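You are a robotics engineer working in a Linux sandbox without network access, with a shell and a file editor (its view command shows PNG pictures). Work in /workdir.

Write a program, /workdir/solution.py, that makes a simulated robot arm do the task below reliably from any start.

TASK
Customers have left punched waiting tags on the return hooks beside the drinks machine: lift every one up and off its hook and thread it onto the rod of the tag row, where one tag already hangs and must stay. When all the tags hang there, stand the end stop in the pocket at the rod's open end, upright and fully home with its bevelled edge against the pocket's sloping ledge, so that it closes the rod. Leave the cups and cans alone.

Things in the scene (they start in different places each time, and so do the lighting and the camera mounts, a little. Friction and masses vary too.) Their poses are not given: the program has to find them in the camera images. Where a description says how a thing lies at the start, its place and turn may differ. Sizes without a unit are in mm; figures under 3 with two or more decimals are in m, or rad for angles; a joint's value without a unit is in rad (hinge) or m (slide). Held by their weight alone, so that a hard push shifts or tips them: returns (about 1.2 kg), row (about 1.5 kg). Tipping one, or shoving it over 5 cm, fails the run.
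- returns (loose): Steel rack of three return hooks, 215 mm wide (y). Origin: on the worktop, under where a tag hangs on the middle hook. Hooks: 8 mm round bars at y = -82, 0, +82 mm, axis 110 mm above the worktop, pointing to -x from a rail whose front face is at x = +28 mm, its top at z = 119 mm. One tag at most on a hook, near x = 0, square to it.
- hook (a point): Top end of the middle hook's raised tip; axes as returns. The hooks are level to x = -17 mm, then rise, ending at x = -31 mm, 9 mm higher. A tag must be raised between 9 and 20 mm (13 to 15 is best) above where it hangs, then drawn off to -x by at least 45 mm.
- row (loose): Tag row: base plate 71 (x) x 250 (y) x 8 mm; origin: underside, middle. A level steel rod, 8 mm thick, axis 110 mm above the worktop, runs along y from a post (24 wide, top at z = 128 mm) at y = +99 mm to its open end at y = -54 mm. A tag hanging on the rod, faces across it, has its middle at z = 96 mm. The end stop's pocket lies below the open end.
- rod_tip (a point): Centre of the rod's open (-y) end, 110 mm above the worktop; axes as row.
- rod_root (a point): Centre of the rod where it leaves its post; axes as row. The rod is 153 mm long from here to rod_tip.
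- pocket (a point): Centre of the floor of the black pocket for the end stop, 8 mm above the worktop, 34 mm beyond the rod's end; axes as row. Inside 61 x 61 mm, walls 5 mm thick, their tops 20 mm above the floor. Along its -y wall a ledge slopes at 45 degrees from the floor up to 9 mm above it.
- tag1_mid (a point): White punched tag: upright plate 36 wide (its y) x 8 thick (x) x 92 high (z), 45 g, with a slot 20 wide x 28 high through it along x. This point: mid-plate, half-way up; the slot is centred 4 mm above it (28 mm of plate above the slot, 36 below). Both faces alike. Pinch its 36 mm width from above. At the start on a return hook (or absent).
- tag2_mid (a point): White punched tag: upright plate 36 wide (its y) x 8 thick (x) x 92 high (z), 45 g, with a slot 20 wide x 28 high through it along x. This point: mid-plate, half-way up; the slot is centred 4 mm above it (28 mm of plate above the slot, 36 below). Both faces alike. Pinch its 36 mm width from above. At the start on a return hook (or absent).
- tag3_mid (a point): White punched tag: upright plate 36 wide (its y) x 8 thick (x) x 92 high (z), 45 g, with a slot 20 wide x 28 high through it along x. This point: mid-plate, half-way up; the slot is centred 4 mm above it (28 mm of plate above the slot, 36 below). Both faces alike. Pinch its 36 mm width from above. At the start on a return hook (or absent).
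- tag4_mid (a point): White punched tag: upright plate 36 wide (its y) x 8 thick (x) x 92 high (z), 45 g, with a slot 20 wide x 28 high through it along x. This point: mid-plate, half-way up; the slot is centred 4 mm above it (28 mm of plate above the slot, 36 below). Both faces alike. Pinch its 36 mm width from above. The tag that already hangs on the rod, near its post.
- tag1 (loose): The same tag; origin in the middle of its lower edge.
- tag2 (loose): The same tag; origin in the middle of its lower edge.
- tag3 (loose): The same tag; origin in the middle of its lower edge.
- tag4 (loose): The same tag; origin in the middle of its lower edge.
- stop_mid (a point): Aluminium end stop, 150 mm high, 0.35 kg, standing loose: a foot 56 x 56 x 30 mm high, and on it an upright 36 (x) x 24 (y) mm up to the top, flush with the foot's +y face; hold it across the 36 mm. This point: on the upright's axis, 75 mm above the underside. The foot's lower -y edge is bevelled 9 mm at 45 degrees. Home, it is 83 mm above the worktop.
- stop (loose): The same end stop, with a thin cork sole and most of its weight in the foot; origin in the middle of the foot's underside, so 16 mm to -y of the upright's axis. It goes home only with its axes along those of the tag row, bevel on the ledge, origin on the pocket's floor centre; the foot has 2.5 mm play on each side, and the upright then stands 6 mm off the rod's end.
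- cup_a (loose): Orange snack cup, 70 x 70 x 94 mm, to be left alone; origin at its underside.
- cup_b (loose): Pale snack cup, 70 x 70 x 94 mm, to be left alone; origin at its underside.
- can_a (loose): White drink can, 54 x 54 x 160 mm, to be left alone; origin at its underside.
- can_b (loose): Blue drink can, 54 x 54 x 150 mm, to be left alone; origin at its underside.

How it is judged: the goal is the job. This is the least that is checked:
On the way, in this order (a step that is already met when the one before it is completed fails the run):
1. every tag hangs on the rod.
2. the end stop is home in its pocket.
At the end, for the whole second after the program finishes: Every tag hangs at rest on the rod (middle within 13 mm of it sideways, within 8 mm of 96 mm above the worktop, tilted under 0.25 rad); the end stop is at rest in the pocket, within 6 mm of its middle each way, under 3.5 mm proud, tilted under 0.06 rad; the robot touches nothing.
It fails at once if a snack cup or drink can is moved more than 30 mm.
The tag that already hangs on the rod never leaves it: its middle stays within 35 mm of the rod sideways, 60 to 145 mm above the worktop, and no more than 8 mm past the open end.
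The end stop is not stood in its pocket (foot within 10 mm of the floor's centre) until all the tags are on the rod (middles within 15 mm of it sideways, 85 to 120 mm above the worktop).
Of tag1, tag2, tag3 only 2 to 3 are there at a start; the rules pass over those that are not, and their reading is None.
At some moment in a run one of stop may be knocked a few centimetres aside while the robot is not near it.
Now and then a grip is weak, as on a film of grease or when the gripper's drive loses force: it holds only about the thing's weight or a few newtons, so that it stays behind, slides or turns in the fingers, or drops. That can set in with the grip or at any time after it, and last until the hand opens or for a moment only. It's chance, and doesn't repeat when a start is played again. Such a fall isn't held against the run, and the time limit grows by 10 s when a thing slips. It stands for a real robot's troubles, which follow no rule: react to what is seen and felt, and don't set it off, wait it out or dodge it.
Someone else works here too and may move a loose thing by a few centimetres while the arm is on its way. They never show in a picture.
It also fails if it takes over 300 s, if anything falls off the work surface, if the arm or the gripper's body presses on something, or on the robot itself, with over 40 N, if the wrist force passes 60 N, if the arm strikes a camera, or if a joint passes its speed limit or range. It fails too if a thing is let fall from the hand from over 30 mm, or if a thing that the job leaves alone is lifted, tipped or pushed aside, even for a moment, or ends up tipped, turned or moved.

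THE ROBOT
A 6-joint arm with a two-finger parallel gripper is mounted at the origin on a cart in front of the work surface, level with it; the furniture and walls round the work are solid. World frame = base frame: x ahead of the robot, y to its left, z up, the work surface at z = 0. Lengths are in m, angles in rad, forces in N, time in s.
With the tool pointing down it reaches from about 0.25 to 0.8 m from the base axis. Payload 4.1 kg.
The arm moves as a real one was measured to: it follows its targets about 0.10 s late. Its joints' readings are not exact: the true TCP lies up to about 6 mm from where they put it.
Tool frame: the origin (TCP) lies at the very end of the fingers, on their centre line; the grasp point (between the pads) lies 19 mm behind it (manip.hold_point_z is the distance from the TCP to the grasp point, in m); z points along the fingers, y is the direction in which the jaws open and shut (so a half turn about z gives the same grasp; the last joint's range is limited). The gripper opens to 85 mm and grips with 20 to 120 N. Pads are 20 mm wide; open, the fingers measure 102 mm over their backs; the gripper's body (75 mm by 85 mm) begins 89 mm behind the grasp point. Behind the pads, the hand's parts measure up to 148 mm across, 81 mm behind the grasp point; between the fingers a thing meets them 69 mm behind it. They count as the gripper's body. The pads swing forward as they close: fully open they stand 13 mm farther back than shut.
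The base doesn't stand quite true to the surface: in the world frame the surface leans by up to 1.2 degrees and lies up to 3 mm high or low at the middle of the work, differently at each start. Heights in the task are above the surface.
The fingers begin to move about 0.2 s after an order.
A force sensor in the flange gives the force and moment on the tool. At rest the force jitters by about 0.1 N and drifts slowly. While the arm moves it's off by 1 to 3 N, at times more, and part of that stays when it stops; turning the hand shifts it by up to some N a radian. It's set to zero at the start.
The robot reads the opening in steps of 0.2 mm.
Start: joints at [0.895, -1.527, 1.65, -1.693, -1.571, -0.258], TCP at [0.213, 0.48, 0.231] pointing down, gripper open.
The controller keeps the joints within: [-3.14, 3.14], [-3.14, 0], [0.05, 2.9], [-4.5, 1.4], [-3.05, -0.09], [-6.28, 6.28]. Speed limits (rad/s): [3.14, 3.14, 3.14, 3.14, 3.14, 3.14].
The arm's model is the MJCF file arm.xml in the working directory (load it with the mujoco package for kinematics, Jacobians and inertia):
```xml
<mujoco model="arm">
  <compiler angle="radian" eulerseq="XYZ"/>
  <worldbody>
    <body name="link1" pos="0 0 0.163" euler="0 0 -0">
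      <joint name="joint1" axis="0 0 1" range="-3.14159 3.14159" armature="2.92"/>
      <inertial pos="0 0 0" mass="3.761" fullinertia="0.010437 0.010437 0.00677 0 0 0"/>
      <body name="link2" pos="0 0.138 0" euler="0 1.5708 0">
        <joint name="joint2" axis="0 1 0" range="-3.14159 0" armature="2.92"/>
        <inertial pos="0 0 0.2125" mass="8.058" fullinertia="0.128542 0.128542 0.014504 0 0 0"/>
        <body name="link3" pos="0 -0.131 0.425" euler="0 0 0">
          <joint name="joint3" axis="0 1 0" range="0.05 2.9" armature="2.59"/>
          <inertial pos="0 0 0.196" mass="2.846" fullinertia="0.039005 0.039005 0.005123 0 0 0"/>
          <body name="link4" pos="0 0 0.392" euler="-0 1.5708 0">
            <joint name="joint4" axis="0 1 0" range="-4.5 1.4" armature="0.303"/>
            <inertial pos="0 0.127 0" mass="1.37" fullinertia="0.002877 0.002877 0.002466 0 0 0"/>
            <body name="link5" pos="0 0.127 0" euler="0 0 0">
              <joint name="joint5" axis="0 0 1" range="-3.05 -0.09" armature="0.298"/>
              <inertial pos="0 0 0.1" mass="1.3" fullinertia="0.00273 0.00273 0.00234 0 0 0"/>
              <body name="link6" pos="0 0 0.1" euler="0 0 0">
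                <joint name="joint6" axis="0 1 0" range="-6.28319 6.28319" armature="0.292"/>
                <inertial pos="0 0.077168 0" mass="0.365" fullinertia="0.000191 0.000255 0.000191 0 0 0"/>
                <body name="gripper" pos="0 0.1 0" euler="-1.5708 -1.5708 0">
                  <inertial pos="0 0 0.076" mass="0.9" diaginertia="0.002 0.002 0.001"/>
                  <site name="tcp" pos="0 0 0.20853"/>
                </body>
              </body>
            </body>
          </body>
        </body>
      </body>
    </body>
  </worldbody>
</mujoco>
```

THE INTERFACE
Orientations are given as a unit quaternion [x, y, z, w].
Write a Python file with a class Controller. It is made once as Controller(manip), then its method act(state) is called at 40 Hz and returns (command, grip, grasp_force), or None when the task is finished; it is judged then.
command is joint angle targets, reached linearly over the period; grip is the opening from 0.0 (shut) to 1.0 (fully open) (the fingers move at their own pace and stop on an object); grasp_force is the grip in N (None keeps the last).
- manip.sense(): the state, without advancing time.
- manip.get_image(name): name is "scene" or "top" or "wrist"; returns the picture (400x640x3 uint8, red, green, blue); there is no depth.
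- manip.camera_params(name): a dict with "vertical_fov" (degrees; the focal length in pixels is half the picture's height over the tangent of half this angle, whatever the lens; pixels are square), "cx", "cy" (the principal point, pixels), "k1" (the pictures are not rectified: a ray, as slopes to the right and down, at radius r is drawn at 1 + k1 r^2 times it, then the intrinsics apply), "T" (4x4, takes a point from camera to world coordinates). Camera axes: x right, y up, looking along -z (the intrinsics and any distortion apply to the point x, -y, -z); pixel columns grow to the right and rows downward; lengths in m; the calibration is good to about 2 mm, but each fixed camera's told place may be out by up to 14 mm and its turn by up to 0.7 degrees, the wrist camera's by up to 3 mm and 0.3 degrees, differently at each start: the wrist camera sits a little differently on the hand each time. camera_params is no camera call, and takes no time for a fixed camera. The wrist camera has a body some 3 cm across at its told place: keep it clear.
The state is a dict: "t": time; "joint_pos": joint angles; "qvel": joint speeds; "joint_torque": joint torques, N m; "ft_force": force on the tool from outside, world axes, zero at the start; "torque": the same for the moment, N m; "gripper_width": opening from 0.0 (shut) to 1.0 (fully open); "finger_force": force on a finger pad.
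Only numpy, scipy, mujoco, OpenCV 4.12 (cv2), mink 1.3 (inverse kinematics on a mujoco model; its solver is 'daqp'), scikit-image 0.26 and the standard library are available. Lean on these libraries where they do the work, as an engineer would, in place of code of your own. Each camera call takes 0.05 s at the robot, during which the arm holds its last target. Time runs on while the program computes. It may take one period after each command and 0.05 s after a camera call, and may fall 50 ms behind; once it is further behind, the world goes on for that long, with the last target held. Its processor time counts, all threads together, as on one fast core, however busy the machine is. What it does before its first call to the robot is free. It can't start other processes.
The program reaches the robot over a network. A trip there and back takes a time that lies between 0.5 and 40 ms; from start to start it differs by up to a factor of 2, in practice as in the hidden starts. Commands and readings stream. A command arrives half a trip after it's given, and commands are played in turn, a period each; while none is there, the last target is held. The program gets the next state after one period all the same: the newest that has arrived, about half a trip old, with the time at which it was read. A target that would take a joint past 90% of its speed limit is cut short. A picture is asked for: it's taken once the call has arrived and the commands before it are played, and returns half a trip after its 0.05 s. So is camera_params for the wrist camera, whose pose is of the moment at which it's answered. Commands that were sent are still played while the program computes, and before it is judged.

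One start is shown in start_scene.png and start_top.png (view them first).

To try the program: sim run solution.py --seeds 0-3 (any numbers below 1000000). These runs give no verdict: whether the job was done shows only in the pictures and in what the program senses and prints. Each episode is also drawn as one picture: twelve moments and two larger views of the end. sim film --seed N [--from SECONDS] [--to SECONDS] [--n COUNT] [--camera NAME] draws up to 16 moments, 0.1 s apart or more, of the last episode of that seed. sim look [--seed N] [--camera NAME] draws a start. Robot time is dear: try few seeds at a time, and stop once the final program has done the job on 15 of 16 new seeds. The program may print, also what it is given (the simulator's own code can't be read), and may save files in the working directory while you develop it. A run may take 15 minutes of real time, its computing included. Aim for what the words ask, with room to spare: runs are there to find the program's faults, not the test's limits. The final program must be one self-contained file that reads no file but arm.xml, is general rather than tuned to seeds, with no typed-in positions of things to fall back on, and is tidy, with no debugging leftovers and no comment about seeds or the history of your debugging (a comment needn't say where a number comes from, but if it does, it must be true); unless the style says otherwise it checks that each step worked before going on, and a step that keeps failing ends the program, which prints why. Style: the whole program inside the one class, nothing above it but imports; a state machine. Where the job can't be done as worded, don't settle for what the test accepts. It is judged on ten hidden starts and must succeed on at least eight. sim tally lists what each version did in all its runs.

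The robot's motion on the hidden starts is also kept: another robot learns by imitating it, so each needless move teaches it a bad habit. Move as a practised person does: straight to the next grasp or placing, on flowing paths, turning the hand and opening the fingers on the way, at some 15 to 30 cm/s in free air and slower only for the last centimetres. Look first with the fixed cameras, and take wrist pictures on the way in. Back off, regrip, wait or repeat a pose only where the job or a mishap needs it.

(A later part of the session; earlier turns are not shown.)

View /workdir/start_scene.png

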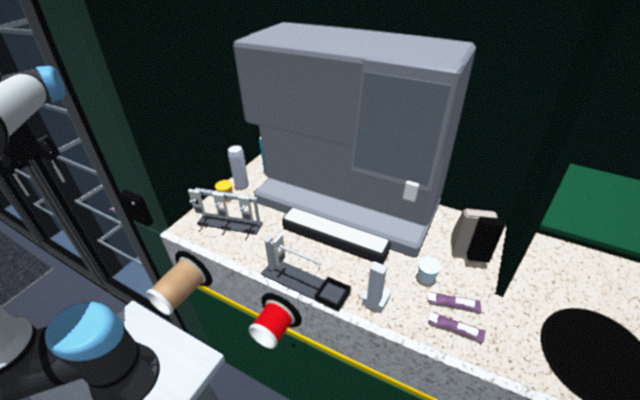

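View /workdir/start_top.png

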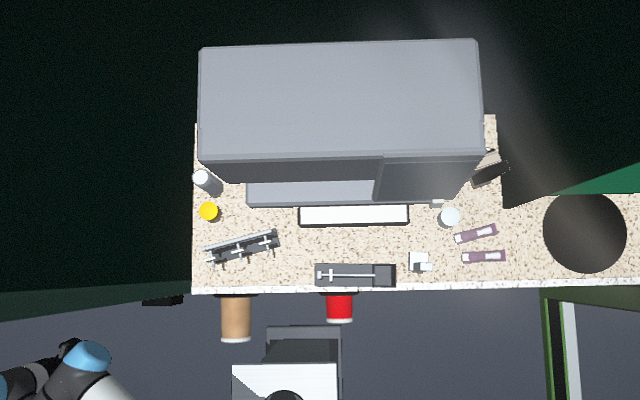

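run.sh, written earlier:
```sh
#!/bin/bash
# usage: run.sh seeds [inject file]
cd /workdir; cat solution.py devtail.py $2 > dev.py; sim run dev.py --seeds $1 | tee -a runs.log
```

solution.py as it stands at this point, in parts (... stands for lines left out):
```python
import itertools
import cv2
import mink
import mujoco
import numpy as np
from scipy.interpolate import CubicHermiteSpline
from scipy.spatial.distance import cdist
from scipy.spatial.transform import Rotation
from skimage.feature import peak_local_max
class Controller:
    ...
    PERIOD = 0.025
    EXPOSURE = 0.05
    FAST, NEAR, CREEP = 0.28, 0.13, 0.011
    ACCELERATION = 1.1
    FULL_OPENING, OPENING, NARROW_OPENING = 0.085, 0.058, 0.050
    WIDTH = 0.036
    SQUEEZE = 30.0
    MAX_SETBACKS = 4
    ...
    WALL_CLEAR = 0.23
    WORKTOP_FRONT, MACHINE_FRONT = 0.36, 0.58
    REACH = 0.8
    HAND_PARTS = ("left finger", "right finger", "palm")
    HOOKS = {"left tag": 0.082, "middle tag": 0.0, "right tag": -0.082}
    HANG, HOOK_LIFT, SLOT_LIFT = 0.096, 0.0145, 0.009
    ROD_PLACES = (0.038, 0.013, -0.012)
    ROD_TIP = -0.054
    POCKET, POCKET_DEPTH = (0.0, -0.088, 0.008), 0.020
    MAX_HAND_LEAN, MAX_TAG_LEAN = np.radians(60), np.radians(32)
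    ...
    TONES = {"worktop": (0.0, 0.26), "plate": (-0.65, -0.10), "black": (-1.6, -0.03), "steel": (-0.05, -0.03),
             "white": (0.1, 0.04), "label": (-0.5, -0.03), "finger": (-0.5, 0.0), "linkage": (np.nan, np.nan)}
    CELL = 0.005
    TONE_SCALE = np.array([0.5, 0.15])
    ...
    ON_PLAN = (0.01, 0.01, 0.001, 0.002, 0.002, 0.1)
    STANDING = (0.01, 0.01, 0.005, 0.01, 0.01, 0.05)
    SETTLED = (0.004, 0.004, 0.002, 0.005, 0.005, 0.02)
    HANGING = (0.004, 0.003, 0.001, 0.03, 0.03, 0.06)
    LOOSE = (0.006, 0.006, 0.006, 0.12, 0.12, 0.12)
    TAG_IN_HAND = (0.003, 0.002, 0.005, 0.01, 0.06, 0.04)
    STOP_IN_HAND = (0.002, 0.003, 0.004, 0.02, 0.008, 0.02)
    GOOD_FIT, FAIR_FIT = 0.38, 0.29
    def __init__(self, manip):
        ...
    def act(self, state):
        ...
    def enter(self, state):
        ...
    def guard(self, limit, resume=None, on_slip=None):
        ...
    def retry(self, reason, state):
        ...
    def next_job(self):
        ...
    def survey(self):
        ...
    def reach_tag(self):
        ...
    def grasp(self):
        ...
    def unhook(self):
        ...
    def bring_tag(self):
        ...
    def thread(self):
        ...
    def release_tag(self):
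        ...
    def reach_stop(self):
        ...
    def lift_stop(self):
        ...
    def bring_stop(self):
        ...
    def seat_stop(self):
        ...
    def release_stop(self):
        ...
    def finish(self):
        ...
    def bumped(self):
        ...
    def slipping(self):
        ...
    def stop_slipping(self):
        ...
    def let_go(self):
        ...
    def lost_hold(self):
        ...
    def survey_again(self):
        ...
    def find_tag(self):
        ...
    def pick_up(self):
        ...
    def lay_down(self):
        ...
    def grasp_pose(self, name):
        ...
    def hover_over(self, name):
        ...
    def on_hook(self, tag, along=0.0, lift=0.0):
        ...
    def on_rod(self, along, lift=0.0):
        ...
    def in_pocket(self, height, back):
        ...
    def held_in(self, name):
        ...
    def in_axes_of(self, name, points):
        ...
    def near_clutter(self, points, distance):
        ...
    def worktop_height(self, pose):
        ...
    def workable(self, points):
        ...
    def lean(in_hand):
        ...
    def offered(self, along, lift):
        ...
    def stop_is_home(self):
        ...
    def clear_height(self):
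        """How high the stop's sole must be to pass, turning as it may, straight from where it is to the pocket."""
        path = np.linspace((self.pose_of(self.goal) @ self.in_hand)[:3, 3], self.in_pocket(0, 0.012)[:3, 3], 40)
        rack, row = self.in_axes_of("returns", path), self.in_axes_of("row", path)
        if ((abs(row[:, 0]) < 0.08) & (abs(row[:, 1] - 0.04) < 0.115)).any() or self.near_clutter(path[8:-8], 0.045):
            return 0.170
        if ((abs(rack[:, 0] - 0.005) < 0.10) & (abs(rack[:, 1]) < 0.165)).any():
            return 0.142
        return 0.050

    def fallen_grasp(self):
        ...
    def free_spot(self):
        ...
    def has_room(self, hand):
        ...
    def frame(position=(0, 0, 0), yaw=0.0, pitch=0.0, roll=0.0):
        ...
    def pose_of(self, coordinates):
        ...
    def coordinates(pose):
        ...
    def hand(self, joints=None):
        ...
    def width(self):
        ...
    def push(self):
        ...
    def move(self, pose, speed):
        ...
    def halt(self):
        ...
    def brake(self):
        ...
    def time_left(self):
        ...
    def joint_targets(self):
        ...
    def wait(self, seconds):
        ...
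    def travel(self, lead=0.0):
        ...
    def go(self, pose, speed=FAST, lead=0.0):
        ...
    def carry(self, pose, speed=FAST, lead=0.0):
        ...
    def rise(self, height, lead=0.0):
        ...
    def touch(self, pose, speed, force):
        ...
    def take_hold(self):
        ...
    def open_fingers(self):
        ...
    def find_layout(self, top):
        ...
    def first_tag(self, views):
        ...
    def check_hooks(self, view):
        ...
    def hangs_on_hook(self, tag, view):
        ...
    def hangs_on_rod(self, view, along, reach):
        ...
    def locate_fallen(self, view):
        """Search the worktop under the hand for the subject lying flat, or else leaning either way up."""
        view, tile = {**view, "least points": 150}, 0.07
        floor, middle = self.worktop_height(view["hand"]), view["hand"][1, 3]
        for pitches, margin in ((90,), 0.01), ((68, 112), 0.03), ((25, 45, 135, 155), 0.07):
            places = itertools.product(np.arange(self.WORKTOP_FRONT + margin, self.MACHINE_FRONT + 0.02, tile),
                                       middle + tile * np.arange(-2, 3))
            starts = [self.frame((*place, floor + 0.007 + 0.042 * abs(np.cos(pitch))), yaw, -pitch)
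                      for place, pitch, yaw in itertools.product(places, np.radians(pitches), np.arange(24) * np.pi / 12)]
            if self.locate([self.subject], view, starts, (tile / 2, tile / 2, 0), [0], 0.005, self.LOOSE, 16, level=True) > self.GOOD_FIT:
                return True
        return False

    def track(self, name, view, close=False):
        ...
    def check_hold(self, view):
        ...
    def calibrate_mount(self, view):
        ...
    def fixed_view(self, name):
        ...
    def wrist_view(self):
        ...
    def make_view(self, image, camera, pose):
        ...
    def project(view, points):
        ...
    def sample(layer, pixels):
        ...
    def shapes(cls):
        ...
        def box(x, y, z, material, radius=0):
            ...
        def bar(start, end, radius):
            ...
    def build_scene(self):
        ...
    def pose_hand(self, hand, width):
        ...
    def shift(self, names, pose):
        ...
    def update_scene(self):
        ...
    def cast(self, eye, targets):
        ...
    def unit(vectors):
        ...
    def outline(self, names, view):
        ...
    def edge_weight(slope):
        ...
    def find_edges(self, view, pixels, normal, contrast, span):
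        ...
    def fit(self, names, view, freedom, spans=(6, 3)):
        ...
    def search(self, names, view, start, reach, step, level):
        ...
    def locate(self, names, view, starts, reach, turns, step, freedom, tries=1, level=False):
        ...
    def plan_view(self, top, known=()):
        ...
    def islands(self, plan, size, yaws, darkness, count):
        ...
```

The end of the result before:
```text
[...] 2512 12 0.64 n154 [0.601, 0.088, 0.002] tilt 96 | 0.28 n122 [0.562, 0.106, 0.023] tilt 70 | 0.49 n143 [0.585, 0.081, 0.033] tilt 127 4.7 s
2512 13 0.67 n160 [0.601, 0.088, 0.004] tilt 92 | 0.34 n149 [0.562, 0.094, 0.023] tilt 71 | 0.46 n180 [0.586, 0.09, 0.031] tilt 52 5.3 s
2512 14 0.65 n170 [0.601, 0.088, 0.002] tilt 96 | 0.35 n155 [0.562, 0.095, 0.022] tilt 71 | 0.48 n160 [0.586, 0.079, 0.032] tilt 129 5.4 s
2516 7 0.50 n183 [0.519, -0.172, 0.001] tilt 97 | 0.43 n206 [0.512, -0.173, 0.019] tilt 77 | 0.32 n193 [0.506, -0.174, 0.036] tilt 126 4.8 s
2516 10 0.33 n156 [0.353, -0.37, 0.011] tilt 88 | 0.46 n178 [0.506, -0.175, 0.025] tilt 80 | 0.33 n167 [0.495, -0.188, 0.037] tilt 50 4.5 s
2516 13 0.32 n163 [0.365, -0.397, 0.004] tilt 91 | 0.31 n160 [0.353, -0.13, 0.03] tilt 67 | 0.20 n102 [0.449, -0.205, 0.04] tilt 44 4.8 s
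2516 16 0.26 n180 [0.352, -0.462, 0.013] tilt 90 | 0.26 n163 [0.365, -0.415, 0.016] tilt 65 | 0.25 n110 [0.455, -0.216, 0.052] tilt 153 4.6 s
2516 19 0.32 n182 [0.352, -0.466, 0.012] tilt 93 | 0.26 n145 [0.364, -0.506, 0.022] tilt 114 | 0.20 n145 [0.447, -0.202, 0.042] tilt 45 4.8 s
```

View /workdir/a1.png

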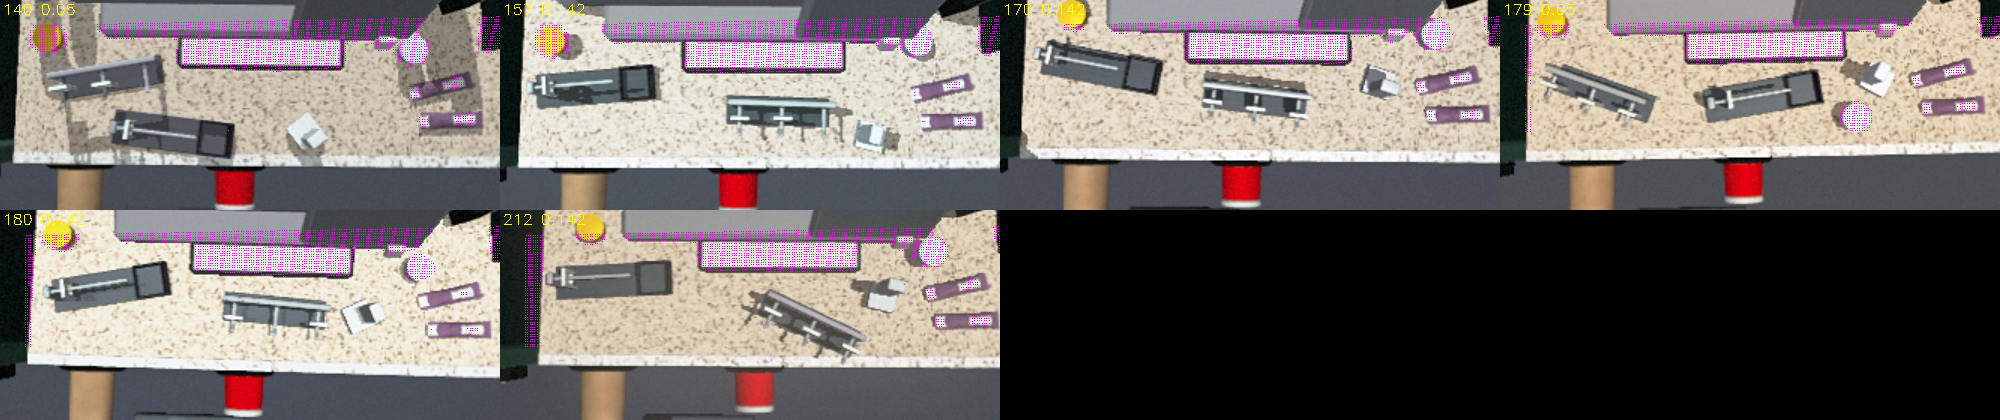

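```bash
cd /workdir && sed -i 's/self.LOOSE, 16, level=True/self.LOOSE, 30, level=True/; s/        return 0.050$/        return 0.062/' solution.py && cat > inj_drop.py <<'E'

def _inject(s, st, out):
    """Development only: open the fingers for a moment on the first carry."""
    if not hasattr(s, 'plan'): s.plan = None; s.until = 0; s.rng = np.random.default_rng(os.getpid())
    if s.name == 'bring_tag' and s.held and s.plan is None: s.plan = st['t'] + s.rng.uniform(0.0, 2.2)
    if s.held and s.plan and st['t'] > s.plan:
        s.plan = 1e9; s.until = st['t'] + 0.2; s.say('INJECT'); print('inject', st['t'])
    return (out[0], 0.45, out[2]) if st['t'] < s.until else out
Controller.inject = _inject
E
./run.sh 24-27 inj_drop.py
```

```text
seed 24: ran (67.39 s, 8.33 s of it while the program computed)
  peaks (forces smoothed over 0.04 s; joint_speed as a share of its limit): {'wrist_N': 23.12, 'joint_speed': 0.74}; upsets: ['stop was moved 35 mm at 47.0 s', 'stop knocked at 47.8 s']
  printed:
    inject 7.0333
    8.0 s, left tag: it fell from the fingers
    24.8 s, left tag: laid down to be taken again
    39.8 s, left tag: it cannot be found
    56.4 s, stop: it has been moved
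    Done at 65.8 s: 2 tags threaded and the stop is home.
    saved /workdir/data/r4630.pkl
seed 25: ran (39.75 s, 24.82 s of it while the program computed)
  peaks (forces smoothed over 0.04 s; joint_speed as a share of its limit): {'wrist_N': 2.08, 'joint_speed': 0.76}
  printed:
    inject 5.9
    6.8 s, left tag: it fell from the fingers
    8.1 s, left tag: it cannot be found
    13.7 s, left tag: it cannot be found
    19.9 s, left tag: it cannot be found
    26.3 s, left tag: it cannot be found
    Giving up after 5 times, left tag: it cannot be found
    saved /workdir/data/r4628.pkl
seed 26: ran (41.04 s, 25.72 s of it while the program computed)
  peaks (forces smoothed over 0.04 s; joint_speed as a share of its limit): {'wrist_N': 2.24, 'joint_speed': 0.73}; upsets: ['stop knocked at 17.9 s']
  printed:
    inject 5.4083
    6.3 s, left tag: it fell from the fingers
    7.3 s, left tag: it cannot be found
    13.3 s, left tag: it cannot be found
    27.0 s, left tag: it cannot be found
    29.1 s, left tag: it cannot be found
    Giving up after 5 times, left tag: it cannot be found
    saved /workdir/data/r4629.pkl
seed 27: ran (41.6 s, 24.57 s of it while the program computed)
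  peaks (forces smoothed over 0.04 s; joint_speed as a share of its limit): {'wrist_N': 2.01, 'joint_speed': 0.75}; upsets: ['stop was moved 32 mm at 27.8 s']
  printed:
    inject 7.6583
    8.4 s, left tag: it fell from the fingers
    10.6 s, left tag: it cannot be found
    16.5 s, left tag: it cannot be found
    22.2 s, left tag: it cannot be found
    28.1 s, left tag: it cannot be found
    Giving up after 5 times, left tag: it cannot be found
    saved /workdir/data/r4632.pkl
seed 24 drawn, picture: /workdir/pics/film_43_24.png
seed 25 drawn, picture: /workdir/pics/film_43_25.png
seed 26 drawn, picture: /workdir/pics/film_43_26.png
seed 27 drawn, picture: /workdir/pics/film_43_27.png
4 run
```

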